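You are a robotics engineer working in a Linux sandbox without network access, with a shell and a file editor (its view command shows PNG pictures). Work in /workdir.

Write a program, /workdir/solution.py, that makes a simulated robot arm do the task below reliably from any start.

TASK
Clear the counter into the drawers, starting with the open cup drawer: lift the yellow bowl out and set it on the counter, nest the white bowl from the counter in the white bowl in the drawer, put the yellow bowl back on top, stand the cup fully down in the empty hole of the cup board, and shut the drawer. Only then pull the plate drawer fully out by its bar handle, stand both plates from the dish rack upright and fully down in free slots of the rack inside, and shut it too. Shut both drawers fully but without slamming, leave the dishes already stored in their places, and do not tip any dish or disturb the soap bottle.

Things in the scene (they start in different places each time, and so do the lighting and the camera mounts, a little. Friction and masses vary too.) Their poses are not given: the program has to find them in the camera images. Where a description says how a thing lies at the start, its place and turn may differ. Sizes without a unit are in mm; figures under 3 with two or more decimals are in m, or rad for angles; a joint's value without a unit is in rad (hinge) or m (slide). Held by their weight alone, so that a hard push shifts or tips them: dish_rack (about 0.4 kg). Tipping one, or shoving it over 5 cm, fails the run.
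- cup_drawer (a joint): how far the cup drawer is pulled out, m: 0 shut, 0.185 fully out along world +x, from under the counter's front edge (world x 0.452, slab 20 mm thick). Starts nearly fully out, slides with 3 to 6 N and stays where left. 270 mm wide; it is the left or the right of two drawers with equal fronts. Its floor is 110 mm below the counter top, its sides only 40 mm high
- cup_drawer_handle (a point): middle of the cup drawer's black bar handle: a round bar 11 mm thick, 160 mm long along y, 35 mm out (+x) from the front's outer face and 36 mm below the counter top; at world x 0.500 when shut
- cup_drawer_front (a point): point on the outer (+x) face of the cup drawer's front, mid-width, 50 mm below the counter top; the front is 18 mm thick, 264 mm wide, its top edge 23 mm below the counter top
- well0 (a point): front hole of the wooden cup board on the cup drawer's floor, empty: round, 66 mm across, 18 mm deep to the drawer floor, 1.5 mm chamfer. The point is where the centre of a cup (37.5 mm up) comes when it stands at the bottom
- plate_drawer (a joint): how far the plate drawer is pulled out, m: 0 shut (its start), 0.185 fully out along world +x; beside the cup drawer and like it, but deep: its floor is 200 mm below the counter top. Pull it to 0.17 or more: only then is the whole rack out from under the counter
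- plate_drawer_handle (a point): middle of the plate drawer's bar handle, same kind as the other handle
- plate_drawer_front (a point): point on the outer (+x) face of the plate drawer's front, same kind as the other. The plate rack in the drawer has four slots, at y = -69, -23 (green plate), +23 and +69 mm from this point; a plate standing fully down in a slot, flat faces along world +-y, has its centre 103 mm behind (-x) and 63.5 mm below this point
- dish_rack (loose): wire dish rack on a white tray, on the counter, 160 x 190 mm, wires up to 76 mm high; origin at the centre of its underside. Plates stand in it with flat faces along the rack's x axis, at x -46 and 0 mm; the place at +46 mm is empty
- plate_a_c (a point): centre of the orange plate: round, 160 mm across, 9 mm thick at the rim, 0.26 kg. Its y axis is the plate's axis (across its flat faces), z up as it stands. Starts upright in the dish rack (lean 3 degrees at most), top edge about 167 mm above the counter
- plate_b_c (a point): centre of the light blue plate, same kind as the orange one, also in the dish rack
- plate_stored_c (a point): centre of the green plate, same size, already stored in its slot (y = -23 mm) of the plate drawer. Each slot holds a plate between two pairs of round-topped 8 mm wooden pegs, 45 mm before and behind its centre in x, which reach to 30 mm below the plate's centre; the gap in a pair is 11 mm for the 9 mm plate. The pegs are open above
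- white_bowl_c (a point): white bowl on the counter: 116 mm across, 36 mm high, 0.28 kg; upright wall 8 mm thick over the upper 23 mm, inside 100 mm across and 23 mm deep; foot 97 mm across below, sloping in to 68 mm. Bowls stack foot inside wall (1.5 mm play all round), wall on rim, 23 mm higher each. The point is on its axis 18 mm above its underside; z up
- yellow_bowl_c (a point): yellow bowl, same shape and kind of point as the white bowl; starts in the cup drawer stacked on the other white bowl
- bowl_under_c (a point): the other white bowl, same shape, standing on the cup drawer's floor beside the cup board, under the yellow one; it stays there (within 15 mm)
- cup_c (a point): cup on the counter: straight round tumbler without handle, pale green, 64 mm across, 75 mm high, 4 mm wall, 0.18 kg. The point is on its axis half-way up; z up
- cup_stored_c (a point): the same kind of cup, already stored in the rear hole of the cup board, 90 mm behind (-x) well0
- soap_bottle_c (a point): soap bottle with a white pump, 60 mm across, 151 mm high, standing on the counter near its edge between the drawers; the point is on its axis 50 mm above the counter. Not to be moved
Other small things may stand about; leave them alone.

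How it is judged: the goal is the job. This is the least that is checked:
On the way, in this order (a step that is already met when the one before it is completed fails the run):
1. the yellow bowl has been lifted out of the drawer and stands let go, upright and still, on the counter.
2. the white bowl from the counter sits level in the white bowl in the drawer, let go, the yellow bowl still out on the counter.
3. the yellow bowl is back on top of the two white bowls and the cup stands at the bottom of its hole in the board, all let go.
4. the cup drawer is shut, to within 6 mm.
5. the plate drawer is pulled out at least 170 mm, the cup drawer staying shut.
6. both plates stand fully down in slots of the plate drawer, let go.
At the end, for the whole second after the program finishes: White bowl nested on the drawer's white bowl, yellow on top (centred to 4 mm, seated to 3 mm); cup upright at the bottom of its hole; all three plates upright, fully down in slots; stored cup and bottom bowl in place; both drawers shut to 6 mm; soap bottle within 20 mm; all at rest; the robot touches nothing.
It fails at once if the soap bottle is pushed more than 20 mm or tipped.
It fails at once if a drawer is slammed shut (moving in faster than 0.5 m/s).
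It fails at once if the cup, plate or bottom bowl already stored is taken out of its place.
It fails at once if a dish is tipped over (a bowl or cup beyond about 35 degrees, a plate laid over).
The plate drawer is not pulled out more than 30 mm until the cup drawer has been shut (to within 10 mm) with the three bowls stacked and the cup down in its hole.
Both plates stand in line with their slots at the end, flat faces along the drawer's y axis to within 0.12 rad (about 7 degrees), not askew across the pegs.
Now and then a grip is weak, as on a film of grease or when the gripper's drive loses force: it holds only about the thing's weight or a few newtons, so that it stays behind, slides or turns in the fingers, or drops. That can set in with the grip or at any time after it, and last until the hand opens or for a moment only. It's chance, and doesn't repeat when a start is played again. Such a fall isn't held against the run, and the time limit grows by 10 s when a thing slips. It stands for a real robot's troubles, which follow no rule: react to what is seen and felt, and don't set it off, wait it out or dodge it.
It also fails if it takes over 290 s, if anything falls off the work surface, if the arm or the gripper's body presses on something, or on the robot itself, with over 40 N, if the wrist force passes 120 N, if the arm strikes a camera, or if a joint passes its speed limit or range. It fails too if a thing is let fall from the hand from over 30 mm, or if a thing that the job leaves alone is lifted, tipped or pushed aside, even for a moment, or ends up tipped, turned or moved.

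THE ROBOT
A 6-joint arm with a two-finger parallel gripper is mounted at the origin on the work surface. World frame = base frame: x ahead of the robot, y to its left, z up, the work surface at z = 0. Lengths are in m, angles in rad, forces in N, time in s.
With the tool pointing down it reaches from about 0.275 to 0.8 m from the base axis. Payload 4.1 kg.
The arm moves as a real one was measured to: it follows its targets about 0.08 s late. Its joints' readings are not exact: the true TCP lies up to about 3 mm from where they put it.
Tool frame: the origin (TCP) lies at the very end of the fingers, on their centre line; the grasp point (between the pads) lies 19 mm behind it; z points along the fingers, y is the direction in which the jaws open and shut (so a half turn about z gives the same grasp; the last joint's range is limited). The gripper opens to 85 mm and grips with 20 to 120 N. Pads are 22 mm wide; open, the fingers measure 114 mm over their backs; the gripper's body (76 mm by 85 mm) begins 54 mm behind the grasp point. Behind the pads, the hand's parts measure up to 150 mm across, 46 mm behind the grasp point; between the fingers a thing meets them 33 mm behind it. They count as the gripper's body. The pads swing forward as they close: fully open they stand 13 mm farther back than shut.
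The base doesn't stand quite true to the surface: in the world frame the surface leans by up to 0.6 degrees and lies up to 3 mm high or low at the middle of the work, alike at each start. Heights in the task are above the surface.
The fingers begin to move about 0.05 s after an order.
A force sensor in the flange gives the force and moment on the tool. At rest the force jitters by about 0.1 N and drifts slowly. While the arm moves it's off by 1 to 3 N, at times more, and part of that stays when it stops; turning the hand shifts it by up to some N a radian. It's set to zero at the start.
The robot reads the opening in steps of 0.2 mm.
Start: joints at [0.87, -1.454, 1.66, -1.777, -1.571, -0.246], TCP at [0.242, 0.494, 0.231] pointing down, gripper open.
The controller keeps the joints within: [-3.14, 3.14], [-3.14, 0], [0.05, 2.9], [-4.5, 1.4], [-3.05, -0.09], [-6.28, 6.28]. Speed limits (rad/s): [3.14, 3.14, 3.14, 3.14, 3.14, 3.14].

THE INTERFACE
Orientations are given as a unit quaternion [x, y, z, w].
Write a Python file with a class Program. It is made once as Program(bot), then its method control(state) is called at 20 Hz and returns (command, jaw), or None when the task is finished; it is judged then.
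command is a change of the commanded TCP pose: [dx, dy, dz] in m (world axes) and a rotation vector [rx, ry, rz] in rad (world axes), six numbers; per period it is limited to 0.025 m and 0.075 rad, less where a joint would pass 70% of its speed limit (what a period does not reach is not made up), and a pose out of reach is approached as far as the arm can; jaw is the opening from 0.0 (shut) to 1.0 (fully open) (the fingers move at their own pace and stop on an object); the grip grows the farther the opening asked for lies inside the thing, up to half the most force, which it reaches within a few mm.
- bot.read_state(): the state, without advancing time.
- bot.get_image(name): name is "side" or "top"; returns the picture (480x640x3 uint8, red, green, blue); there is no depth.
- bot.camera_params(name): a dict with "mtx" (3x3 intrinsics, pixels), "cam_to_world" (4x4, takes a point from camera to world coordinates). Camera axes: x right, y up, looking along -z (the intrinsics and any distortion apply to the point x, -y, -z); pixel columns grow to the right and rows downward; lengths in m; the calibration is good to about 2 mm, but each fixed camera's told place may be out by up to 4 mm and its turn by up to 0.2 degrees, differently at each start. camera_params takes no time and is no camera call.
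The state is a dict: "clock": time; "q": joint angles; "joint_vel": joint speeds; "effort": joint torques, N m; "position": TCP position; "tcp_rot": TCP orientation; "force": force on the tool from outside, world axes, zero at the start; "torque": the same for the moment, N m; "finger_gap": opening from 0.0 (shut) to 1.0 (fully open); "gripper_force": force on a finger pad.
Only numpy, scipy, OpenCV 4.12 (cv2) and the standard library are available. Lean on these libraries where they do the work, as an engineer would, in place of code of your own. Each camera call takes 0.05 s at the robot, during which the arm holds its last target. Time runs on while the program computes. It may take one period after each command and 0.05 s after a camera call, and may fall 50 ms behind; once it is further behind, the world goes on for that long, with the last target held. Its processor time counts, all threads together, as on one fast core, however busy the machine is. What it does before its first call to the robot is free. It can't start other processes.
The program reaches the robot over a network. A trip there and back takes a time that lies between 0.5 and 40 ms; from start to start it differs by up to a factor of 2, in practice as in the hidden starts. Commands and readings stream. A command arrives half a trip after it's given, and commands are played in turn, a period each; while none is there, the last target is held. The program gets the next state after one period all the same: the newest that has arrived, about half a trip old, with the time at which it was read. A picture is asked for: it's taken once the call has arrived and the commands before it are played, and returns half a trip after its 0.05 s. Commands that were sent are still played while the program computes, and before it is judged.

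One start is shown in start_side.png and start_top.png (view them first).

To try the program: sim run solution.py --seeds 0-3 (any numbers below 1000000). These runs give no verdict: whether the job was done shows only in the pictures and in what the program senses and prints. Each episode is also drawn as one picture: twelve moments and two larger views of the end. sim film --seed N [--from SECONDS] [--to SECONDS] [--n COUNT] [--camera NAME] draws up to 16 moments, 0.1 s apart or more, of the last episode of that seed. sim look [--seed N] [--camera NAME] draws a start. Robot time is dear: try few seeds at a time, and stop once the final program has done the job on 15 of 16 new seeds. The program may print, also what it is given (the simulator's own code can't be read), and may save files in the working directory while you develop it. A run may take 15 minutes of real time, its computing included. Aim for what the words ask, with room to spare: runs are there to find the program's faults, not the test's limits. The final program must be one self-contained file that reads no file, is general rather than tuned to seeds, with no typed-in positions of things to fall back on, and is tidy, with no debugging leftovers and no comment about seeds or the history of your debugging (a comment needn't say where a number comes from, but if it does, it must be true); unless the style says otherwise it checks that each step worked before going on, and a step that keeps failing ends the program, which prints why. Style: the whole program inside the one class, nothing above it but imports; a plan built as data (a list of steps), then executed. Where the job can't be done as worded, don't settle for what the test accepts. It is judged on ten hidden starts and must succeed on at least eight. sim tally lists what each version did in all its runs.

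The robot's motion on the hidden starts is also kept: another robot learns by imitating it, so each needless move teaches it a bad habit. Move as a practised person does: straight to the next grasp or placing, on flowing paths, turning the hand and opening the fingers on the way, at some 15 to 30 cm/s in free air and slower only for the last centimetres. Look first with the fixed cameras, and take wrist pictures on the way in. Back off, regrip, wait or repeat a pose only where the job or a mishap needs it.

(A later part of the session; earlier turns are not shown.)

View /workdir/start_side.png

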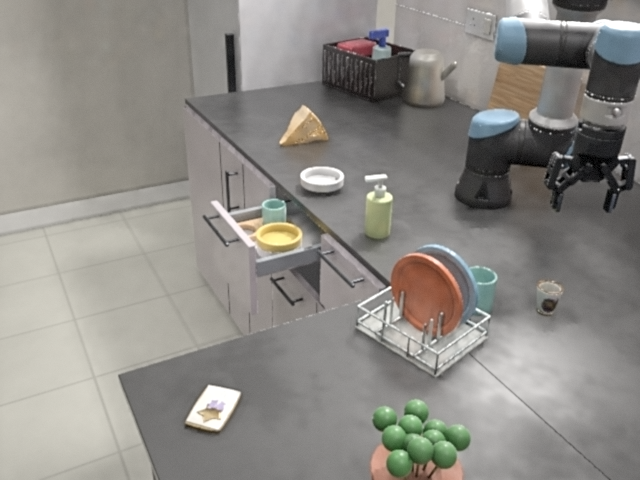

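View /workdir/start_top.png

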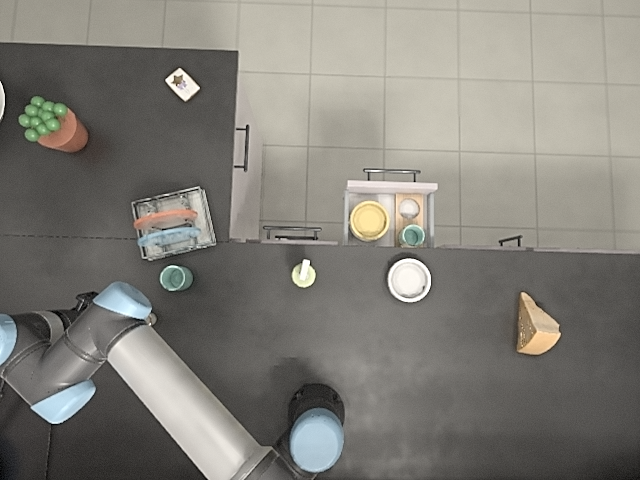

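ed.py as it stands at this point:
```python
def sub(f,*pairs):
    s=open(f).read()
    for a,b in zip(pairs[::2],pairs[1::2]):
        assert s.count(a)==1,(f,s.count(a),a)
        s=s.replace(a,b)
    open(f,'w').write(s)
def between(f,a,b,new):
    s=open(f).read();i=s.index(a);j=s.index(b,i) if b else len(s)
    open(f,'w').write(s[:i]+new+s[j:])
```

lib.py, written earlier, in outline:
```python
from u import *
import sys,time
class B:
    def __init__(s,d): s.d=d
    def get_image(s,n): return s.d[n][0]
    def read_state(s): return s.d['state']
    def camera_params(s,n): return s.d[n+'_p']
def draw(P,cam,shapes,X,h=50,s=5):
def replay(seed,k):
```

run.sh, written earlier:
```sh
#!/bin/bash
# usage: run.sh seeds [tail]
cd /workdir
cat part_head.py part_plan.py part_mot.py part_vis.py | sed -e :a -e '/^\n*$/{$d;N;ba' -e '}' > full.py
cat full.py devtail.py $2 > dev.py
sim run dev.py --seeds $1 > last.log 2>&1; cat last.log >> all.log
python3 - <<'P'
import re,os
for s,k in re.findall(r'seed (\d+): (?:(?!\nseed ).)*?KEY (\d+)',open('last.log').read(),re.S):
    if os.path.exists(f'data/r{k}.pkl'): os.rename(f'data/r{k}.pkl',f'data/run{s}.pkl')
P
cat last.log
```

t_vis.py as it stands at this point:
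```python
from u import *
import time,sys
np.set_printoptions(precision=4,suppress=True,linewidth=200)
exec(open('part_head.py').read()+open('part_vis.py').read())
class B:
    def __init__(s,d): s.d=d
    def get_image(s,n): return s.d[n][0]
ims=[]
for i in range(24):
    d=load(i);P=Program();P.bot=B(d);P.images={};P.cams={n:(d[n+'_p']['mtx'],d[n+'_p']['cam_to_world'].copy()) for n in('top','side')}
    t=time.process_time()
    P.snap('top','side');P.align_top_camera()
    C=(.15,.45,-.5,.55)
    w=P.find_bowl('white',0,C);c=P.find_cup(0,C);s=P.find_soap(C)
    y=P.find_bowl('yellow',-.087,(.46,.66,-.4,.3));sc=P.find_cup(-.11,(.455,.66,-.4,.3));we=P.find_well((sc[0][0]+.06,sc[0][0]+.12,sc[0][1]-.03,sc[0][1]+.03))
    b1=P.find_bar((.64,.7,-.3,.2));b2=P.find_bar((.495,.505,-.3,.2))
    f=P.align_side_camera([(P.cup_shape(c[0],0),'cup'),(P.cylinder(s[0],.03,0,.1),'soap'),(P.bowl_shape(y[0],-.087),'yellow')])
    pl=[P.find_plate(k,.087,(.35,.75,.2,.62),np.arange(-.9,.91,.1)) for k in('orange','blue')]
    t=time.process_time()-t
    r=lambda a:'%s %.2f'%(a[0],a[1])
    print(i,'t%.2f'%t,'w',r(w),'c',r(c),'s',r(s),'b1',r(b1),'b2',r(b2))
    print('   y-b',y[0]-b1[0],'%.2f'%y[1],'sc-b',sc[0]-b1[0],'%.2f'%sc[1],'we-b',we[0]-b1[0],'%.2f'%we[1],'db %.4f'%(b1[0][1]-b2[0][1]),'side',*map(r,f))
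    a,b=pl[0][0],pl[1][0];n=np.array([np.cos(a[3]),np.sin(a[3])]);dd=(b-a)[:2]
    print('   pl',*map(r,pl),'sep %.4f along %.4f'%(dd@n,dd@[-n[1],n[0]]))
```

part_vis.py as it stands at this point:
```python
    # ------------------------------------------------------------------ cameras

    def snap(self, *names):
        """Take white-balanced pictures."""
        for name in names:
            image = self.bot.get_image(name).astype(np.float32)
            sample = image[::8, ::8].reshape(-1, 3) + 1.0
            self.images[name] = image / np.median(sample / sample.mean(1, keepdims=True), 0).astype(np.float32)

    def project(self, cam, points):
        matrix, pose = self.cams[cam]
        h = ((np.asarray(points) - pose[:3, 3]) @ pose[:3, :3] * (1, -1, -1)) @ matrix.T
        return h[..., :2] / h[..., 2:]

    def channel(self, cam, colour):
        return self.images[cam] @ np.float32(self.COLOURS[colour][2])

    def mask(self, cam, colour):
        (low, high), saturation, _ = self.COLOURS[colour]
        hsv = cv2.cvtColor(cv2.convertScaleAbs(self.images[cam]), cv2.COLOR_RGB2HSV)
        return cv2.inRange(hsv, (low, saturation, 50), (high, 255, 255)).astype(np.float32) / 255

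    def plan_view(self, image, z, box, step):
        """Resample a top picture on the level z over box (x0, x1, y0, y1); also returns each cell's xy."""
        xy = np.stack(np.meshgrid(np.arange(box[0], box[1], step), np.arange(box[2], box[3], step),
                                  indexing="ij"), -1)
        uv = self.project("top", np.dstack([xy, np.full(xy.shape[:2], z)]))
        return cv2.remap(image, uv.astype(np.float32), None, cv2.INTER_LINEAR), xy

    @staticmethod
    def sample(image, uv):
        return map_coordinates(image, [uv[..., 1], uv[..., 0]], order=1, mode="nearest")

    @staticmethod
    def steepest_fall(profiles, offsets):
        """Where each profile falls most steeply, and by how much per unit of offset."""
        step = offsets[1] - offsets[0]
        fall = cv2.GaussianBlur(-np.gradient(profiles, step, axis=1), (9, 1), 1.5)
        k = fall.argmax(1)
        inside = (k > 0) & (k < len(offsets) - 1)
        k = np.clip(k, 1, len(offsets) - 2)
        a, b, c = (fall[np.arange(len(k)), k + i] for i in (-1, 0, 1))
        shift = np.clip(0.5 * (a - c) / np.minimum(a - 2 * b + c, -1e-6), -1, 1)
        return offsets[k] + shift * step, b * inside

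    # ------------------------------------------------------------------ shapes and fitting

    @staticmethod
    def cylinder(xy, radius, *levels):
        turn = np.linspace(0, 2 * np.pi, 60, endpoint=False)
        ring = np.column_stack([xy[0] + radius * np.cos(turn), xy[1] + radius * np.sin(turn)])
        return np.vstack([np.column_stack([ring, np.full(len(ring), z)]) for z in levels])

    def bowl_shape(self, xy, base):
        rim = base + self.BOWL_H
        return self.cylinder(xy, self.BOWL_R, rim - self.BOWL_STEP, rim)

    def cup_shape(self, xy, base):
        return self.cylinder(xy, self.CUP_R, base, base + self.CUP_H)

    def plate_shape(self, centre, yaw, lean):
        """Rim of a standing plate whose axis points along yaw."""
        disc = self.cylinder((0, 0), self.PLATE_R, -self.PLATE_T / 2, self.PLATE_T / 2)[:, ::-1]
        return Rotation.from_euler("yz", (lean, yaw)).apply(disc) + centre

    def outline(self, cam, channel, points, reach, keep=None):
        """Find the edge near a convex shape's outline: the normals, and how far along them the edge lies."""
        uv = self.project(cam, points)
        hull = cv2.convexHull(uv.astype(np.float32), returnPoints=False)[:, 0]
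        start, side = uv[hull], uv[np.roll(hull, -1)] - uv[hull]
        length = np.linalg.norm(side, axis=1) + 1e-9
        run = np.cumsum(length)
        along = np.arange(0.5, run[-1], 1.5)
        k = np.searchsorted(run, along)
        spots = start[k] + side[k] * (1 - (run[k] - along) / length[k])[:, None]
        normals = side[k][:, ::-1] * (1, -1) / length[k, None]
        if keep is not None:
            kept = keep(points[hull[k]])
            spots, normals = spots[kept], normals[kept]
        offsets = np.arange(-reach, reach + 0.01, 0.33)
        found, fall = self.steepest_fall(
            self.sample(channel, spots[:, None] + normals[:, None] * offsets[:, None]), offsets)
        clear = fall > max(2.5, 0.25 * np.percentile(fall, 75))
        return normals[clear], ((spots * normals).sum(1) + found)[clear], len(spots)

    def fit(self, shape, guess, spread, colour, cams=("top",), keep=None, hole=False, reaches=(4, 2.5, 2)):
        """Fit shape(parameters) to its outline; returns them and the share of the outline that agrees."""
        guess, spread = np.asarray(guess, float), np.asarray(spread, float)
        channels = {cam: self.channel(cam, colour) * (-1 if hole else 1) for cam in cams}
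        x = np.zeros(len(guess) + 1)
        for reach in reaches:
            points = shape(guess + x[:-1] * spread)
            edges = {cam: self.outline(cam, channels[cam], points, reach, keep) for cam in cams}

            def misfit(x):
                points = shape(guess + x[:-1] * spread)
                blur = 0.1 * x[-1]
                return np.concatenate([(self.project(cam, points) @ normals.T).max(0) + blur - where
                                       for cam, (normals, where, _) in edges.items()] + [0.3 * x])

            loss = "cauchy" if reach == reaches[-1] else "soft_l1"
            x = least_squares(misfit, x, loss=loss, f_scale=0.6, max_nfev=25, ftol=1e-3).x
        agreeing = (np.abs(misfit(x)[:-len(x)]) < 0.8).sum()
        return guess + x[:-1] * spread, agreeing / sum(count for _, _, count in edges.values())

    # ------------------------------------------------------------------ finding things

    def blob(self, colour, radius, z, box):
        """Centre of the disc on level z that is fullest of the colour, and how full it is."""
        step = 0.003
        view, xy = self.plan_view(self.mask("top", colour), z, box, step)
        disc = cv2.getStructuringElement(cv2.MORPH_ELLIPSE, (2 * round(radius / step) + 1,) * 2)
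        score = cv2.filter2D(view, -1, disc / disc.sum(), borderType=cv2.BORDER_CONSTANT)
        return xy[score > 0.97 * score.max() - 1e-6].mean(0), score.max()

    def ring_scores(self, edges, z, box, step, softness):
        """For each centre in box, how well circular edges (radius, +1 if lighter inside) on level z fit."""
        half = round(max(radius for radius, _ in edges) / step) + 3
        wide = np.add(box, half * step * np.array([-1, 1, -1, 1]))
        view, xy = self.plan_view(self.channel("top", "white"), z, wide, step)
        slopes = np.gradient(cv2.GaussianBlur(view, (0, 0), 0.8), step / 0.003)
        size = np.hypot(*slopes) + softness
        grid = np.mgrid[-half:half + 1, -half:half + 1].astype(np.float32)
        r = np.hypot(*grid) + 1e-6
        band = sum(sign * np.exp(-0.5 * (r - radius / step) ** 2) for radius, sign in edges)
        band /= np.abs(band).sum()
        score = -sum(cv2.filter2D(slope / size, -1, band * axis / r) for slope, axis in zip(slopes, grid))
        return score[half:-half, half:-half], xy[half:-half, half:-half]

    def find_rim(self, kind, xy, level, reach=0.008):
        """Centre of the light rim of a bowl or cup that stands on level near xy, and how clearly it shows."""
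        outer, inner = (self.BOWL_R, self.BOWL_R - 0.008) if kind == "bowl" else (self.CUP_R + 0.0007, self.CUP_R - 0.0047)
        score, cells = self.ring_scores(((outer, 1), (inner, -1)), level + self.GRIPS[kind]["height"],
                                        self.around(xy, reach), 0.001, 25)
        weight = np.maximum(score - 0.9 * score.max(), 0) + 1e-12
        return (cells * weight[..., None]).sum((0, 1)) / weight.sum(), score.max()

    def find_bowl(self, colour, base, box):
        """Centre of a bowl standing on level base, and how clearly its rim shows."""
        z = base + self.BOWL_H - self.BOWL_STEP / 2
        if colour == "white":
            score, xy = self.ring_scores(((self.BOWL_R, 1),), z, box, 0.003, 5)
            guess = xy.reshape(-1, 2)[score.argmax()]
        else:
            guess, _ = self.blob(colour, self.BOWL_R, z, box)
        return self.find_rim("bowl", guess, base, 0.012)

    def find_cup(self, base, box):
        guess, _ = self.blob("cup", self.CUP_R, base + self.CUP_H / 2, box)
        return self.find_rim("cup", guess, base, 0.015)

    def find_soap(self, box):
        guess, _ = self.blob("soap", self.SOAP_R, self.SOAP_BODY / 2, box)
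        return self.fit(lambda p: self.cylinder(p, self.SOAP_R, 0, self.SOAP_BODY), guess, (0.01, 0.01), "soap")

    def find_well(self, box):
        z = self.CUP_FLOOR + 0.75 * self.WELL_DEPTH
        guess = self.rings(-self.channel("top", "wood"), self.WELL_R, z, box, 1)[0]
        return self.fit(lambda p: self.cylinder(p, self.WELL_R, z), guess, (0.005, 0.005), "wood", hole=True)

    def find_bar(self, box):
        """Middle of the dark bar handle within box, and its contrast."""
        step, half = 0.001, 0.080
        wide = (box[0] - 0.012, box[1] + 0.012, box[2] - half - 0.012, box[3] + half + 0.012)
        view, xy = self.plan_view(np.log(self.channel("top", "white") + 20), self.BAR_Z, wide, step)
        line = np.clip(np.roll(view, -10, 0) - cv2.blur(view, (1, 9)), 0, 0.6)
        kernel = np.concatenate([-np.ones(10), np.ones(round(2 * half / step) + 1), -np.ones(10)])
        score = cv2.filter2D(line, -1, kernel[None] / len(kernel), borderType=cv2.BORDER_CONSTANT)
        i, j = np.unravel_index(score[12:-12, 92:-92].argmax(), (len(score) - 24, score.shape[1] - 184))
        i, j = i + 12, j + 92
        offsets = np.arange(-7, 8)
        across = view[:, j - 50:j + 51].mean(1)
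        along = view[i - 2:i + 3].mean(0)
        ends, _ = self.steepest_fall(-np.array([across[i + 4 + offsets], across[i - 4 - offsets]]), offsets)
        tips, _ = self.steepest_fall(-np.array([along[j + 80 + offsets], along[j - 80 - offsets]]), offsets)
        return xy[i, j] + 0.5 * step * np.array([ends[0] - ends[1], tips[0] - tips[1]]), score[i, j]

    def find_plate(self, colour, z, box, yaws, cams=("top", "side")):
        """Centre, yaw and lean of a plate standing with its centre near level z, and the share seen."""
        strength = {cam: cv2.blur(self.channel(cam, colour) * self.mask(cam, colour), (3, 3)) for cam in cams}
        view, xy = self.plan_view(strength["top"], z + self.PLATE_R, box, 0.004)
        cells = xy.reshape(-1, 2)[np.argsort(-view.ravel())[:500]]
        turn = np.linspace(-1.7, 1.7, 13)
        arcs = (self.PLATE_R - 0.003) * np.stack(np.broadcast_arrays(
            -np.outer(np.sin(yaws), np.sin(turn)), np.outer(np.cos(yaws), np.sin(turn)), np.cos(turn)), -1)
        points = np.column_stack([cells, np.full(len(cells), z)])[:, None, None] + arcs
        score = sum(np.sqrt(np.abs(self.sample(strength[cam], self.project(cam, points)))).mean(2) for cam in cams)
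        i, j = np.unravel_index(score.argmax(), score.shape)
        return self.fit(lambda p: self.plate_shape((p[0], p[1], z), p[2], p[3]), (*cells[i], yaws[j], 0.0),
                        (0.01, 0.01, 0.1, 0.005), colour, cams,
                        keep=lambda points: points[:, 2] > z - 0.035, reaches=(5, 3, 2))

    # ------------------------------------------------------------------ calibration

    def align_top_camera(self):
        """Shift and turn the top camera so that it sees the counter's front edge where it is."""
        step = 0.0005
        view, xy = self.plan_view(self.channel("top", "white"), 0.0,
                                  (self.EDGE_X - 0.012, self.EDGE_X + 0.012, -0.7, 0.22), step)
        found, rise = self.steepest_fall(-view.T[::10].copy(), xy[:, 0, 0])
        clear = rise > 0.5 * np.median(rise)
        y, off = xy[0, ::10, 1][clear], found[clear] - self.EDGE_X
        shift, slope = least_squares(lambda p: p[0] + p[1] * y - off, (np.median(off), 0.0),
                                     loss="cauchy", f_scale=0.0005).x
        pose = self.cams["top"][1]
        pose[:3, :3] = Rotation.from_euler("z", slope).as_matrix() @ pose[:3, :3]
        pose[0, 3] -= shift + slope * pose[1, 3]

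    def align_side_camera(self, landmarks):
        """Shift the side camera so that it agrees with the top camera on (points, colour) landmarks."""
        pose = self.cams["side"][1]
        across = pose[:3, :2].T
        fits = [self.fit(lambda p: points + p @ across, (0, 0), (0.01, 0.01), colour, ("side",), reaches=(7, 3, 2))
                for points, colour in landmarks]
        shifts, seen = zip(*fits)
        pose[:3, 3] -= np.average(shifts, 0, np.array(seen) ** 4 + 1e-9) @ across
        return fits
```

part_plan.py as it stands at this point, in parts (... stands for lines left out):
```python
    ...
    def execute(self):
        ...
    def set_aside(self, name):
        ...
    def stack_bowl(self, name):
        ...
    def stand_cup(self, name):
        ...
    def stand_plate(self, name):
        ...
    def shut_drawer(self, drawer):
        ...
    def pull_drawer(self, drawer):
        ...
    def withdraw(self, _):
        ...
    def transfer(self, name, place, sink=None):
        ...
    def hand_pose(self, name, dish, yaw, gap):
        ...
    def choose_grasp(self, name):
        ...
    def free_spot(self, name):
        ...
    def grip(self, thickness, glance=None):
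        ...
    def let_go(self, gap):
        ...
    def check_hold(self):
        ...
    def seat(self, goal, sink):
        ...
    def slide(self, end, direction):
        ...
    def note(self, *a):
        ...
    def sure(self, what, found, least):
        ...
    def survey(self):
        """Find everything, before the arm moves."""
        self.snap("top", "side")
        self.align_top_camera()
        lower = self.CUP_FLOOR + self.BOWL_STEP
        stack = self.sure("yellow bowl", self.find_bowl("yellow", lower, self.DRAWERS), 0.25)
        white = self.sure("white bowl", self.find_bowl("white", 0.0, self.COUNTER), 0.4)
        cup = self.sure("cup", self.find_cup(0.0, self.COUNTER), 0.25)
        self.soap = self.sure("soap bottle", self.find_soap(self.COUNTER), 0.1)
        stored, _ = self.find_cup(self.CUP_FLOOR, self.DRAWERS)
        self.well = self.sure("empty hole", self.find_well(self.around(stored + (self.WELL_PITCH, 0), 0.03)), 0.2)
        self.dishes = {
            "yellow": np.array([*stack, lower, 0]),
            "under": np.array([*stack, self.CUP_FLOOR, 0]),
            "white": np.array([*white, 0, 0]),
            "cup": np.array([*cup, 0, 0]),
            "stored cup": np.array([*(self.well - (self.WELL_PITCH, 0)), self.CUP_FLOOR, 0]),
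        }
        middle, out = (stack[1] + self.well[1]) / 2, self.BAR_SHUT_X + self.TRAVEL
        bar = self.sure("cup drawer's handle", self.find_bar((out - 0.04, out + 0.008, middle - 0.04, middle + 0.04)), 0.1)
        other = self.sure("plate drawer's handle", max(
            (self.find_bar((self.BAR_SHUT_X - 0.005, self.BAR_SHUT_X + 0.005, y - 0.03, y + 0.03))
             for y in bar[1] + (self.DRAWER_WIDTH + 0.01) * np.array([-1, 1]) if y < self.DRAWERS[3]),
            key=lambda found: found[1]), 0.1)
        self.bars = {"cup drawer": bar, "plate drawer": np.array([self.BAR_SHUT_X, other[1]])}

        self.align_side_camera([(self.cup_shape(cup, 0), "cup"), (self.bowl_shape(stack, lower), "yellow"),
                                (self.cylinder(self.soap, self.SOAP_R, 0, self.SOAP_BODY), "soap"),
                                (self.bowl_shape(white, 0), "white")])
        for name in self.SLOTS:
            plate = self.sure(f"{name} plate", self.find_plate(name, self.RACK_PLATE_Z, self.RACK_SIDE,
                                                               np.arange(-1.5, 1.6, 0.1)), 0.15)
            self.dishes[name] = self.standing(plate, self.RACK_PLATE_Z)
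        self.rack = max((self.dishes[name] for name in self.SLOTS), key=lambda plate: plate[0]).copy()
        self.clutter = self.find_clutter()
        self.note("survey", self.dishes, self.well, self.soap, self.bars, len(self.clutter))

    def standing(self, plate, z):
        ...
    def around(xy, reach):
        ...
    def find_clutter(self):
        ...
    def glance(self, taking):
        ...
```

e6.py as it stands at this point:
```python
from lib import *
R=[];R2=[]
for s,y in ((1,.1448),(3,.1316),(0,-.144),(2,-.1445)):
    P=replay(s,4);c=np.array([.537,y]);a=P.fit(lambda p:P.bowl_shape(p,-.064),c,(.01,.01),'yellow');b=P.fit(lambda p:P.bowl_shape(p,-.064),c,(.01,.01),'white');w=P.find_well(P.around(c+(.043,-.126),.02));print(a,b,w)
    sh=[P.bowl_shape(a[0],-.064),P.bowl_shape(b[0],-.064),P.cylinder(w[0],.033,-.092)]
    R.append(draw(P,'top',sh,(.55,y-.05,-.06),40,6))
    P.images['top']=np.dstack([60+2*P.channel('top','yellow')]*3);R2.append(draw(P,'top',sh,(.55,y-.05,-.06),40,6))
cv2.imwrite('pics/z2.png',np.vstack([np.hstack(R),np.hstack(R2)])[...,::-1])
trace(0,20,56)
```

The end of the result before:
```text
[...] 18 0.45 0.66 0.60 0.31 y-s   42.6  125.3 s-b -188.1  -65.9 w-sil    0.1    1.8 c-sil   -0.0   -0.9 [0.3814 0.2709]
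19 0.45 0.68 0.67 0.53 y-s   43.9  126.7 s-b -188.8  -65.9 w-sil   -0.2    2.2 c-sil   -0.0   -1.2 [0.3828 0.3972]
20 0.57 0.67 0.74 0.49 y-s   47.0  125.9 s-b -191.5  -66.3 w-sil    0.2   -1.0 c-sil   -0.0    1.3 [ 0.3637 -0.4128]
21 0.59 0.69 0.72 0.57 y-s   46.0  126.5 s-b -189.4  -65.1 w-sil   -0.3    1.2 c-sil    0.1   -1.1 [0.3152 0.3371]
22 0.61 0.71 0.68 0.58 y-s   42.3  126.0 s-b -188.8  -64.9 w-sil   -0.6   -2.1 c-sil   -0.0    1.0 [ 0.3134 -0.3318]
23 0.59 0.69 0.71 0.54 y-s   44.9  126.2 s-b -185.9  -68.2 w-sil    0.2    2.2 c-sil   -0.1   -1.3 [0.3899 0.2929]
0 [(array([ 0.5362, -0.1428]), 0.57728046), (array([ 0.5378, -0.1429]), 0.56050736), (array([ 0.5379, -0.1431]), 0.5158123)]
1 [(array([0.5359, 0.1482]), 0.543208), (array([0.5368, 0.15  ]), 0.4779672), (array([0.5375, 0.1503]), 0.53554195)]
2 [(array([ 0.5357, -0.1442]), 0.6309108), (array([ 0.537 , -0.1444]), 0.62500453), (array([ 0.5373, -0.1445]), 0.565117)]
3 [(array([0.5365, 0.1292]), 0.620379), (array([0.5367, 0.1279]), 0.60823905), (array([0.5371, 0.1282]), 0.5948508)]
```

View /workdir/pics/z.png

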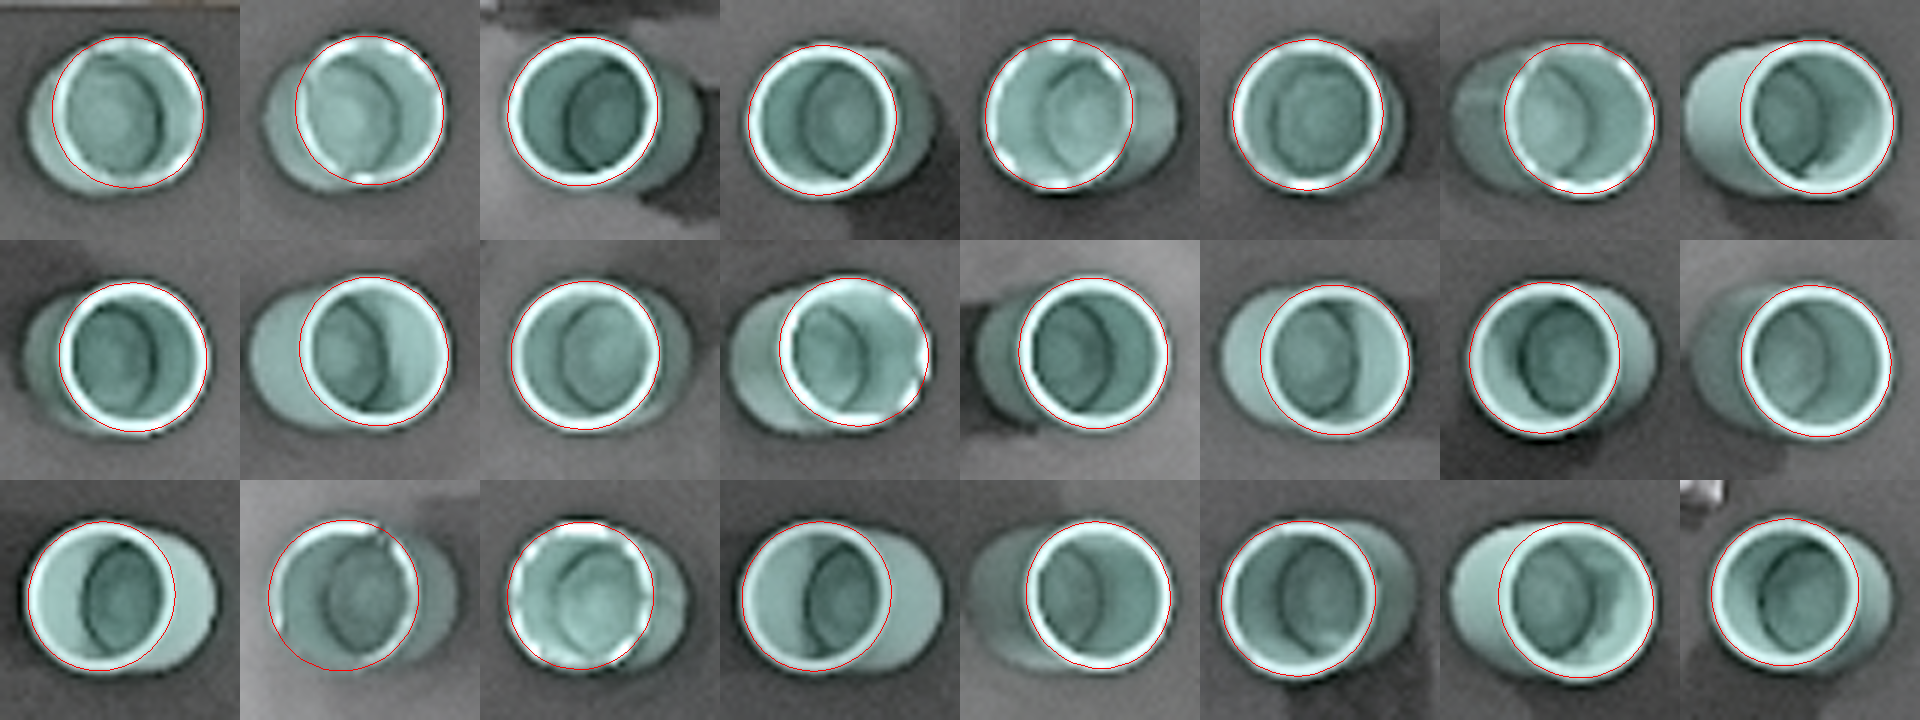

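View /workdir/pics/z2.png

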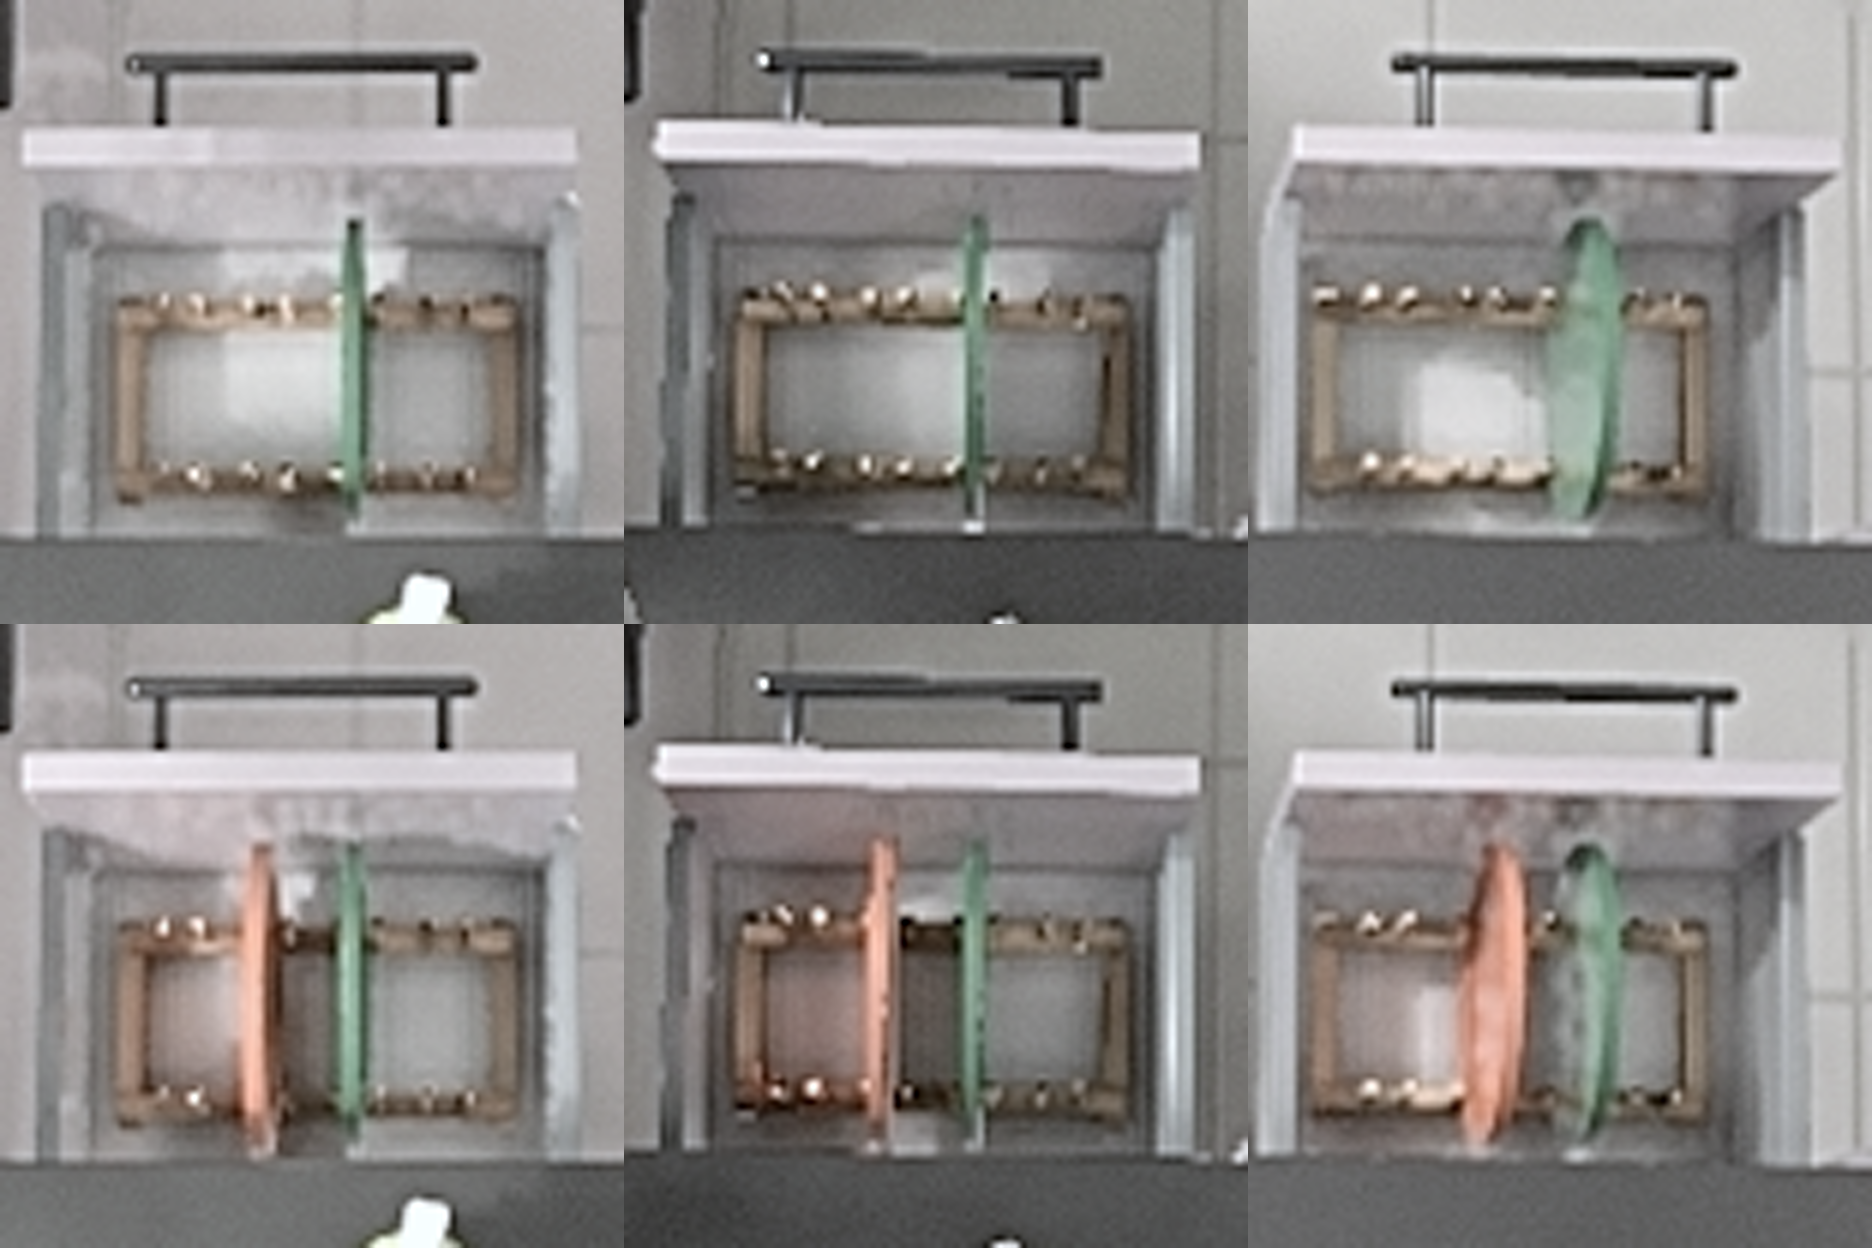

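```bash
cd /workdir; python3 - <<'E'
from ed import *
between('part_vis.py','    def find_well','    def find_bar','')
between('part_plan.py','        stack = self.sure','        self.dishes = {','''        stack = self.sure("yellow bowl", self.find_bowl("yellow", lower, self.DRAWERS), 0.2)
        white = self.sure("white bowl", self.find_bowl("white", 0.0, self.COUNTER), 0.3)
        cup = self.sure("cup", self.find_cup(0.0, self.COUNTER), 0.2)
        stored = self.sure("stored cup", self.find_cup(self.CUP_FLOOR, self.DRAWERS), 0.15)
        self.soap = self.sure("soap bottle", self.find_soap(self.COUNTER), 0.1)
        self.well = stored + (self.WELL_PITCH, 0)
''')
E
cat > x1.py <<'E'
    def glance(self,n): pass
    def execute(self):
        self.survey()
        def put(xy,yaw,turn):
            d=self.dishes['cup'].copy();g=self.hand_pose('cup',d,yaw,.085)
            yield from self.travel(self.route(g,0,.07),slow_end=.03);yield from self.grip(.064);self.held='cup'
            xy=d[:2] if xy is None else np.array(xy)
            goal=self.hand_pose('cup',np.r_[xy,0],yaw+turn,0)
            yield from self.travel(self.route(goal+(0,0,.008,0,0,0),.04,.03),slow_end=.02,end_speed=.04)
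            yield from self.seat(goal,0);yield from self.let_go(.085)
            self.dishes['cup'][:2]=xy
            yield from self.travel(self.route(np.array([.33,xy[1]+(.2 if xy[1]>0 else -.2),.12,yaw+turn,0,.085]),.06,0));yield from self.wait(.2)
            self.snap('top');r=self.find_rim('cup',xy,0,.012);print('from',d[:2],'to',xy,'yaw',yaw,turn,'seen off',(r[0]-xy)*1e3,r[1]);self.dishes['cup'][:2]=r[0]
        yield from put(None,0,np.pi)
        yield from put(None,np.pi,0)
        yield from put((.73,.42),np.pi,0)
        yield from put(None,np.pi,-np.pi)
E
./run.sh 4 x1.py
```

```text
seed 4: ran (31.57 s, 0.23 s of it while the program computed)
  peaks (forces smoothed over 0.04 s; joint_speed as a share of its limit): {'wrist_N': 17.36, 'joint_speed': 0.42}
  printed:
    KEY 3145932
    0.00 survey {'yellow': array([ 0.5362, -0.1432, -0.087 ,  0.    ]), 'under': array([ 0.5362, -0.1432, -0.11  ,  0.    ]), 'white': array([ 0.3352, -0.2981,  0.    ,  0.    ]), 'cup': array([0.3339, 0.3468, 0.    , 0.    ]), 'stored cup': array([ 0.4903, -0.2689, -0.11  ,  0.    ]), 'orange': array([ 0.5724,  0.3372,  0.007 , -1.5788]), 'blue': array([ 0.5263,  0.3361,  0.007 , -1.5657])} [ 0.5803 -0.2689] [ 0.4077 -0.0148] {'cup drawer': array([ 0.6799, -0.2039]), 'plate drawer': array([0.5   , 0.0812])} 91
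    2.70 grip 0.0629 63.3578
    from [0.3339 0.3468] to [0.3339 0.3468] yaw 0 3.141592653589793 seen off [ 5.5577 -2.3707] 0.5644186
    10.17 grip 0.0629 63.3824
    from [0.3395 0.3444] to [0.3395 0.3444] yaw 3.141592653589793 0 seen off [ 0.5436 -1.969 ] 0.5733804
    15.28 grip 0.0629 63.3663
    from [0.34   0.3424] to [0.73 0.42] yaw 3.141592653589793 0 seen off [-2.9947 -3.669 ] 0.6325379
    23.89 grip 0.0618 69.711
    from [0.727  0.4163] to [0.727  0.4163] yaw 3.141592653589793 -3.141592653589793 seen off [-0.4374 -4.04  ] 0.61358047
seed 4 drawn, picture: /workdir/pics/film_34_4.png
1 run
```

```bash
cd /workdir; python3 - <<'E'
from ed import *
sub('part_vis.py','    def find_plate(','''    def find_middle(self, bar):
        """The y about which an open drawer's front and handle are most nearly symmetric."""
        step, half = 0.0005, self.DRAWER_WIDTH / 2 + 0.03
        light = np.log(self.channel("top", "white") + 20)
        middles = []
        for back, z in ((self.BAR_OUT + self.FRONT_T / 2, self.FRONT_TOP), (self.BAR_OUT / 2, self.BAR_Z), (0, self.BAR_Z)):
            x = bar[0] - back
            view, xy = self.plan_view(light, z, (x - 0.003, x + 0.003, bar[1] - half, bar[1] + half), step)
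            slope = gaussian_filter1d(view.mean(0), 3, order=1)
            match = -np.convolve(slope, slope)
            shifts = np.arange(-40, 41)
            middles.append(xy[0, 0, 1] + step * (len(slope) - 1 + shifts[match[len(slope) - 1 + shifts].argmax()]) / 2)
        return middles

    def find_plate(''')
E
cat > e8.py <<'E'
from lib import *
A=[]
for i in range(24):
    P=Program(B(load(i)));P.survey();m=(P.well[1]+P.dishes['yellow'][1])/2+.002
    A.append([m*1e3,*(np.array(P.find_middle(P.bars['cup drawer']))-m)*1e3])
A=np.array(A);print(A[A[:,0].argsort()].round(1))
for s,y in ((0,-.144),(1,.1448),(2,-.1445),(3,.1316)):
    print(s,[(P.find_rim('bowl',np.array([.537,y]),-.087,.012)) for k in(0,1) for P in [replay(s,k)]])
for s,y in ((0,.083),(2,.08),(3,-.21)): print(s,np.array(replay(s,5).find_middle(np.array([.686,y])))-.023)
R=[draw(replay(s,k),'top',[],(.5,y,-.06),75,3) for k in (1,2,3) for s,y in((0,-.1),(1,.1),(2,-.1),(3,.1))]
cv2.imwrite('pics/z2.png',np.vstack([np.hstack(R[k:k+4]) for k in(0,4,8)])[...,::-1])
E
python3 e8.py
```

View /workdir/pics/z2.png

```text
[[-208.6    0.5   -0.8   -0.5]
 [-205.7    2.    -1.2    0.3]
 [-205.1   -0.7   -0.2   -0.7]
 [-204.5    0.9   -0.6   -1.3]
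 [-204.1   -0.1    0.4   -0.1]
 [-203.     1.4    0.4   -0.3]
 [-203.    -0.1    0.6   -0.1]
 [-200.2    0.5    0.3    0.8]
 [-198.6   -0.2   -0.9    0.1]
 [-198.6   -0.5    0.5   -0.3]
 [-197.6   -1.8   -0.     0.5]
 [  73.2    0.8   -2.4   -8.7]
 [  75.4   -0.2    0.6    0.1]
 [  75.9    1.     0.7    0.2]
 [  77.3   -0.6    1.2    0.2]
 [  77.5    0.1   -0.9    0.1]
 [  77.8    0.3   -1.2    0.3]
 [  78.8    2.3    0.6   -0.9]
 [  80.1    0.1   -0.1    0.9]
 [  80.8   -0.7    0.3    0.3]
 [  82.     0.     0.5    1.8]
 [  82.4    0.5    0.5    0.7]
 [  84.     0.4    0.1    7.4]
 [  84.5    1.4    1.4    0.9]]
0 [(array([ 0.5375, -0.1435]), 0.50824034), (array([ 0.5353, -0.1434]), 0.29080367)]
1 [(array([0.5307, 0.1447]), 0.5048587), (array([0.5338, 0.1448]), 0.22414109)]
2 [(array([ 0.5389, -0.1446]), 0.56230927), (array([ 0.5351, -0.1447]), 0.3315419)]
3 [(array([0.5363, 0.1338]), 0.6122714), (array([0.537 , 0.1341]), 0.30775344)]
0 [0.0623 0.0618 0.0625]
2 [0.059  0.057  0.0568]
3 [-0.232  -0.2347 -0.2327]
```

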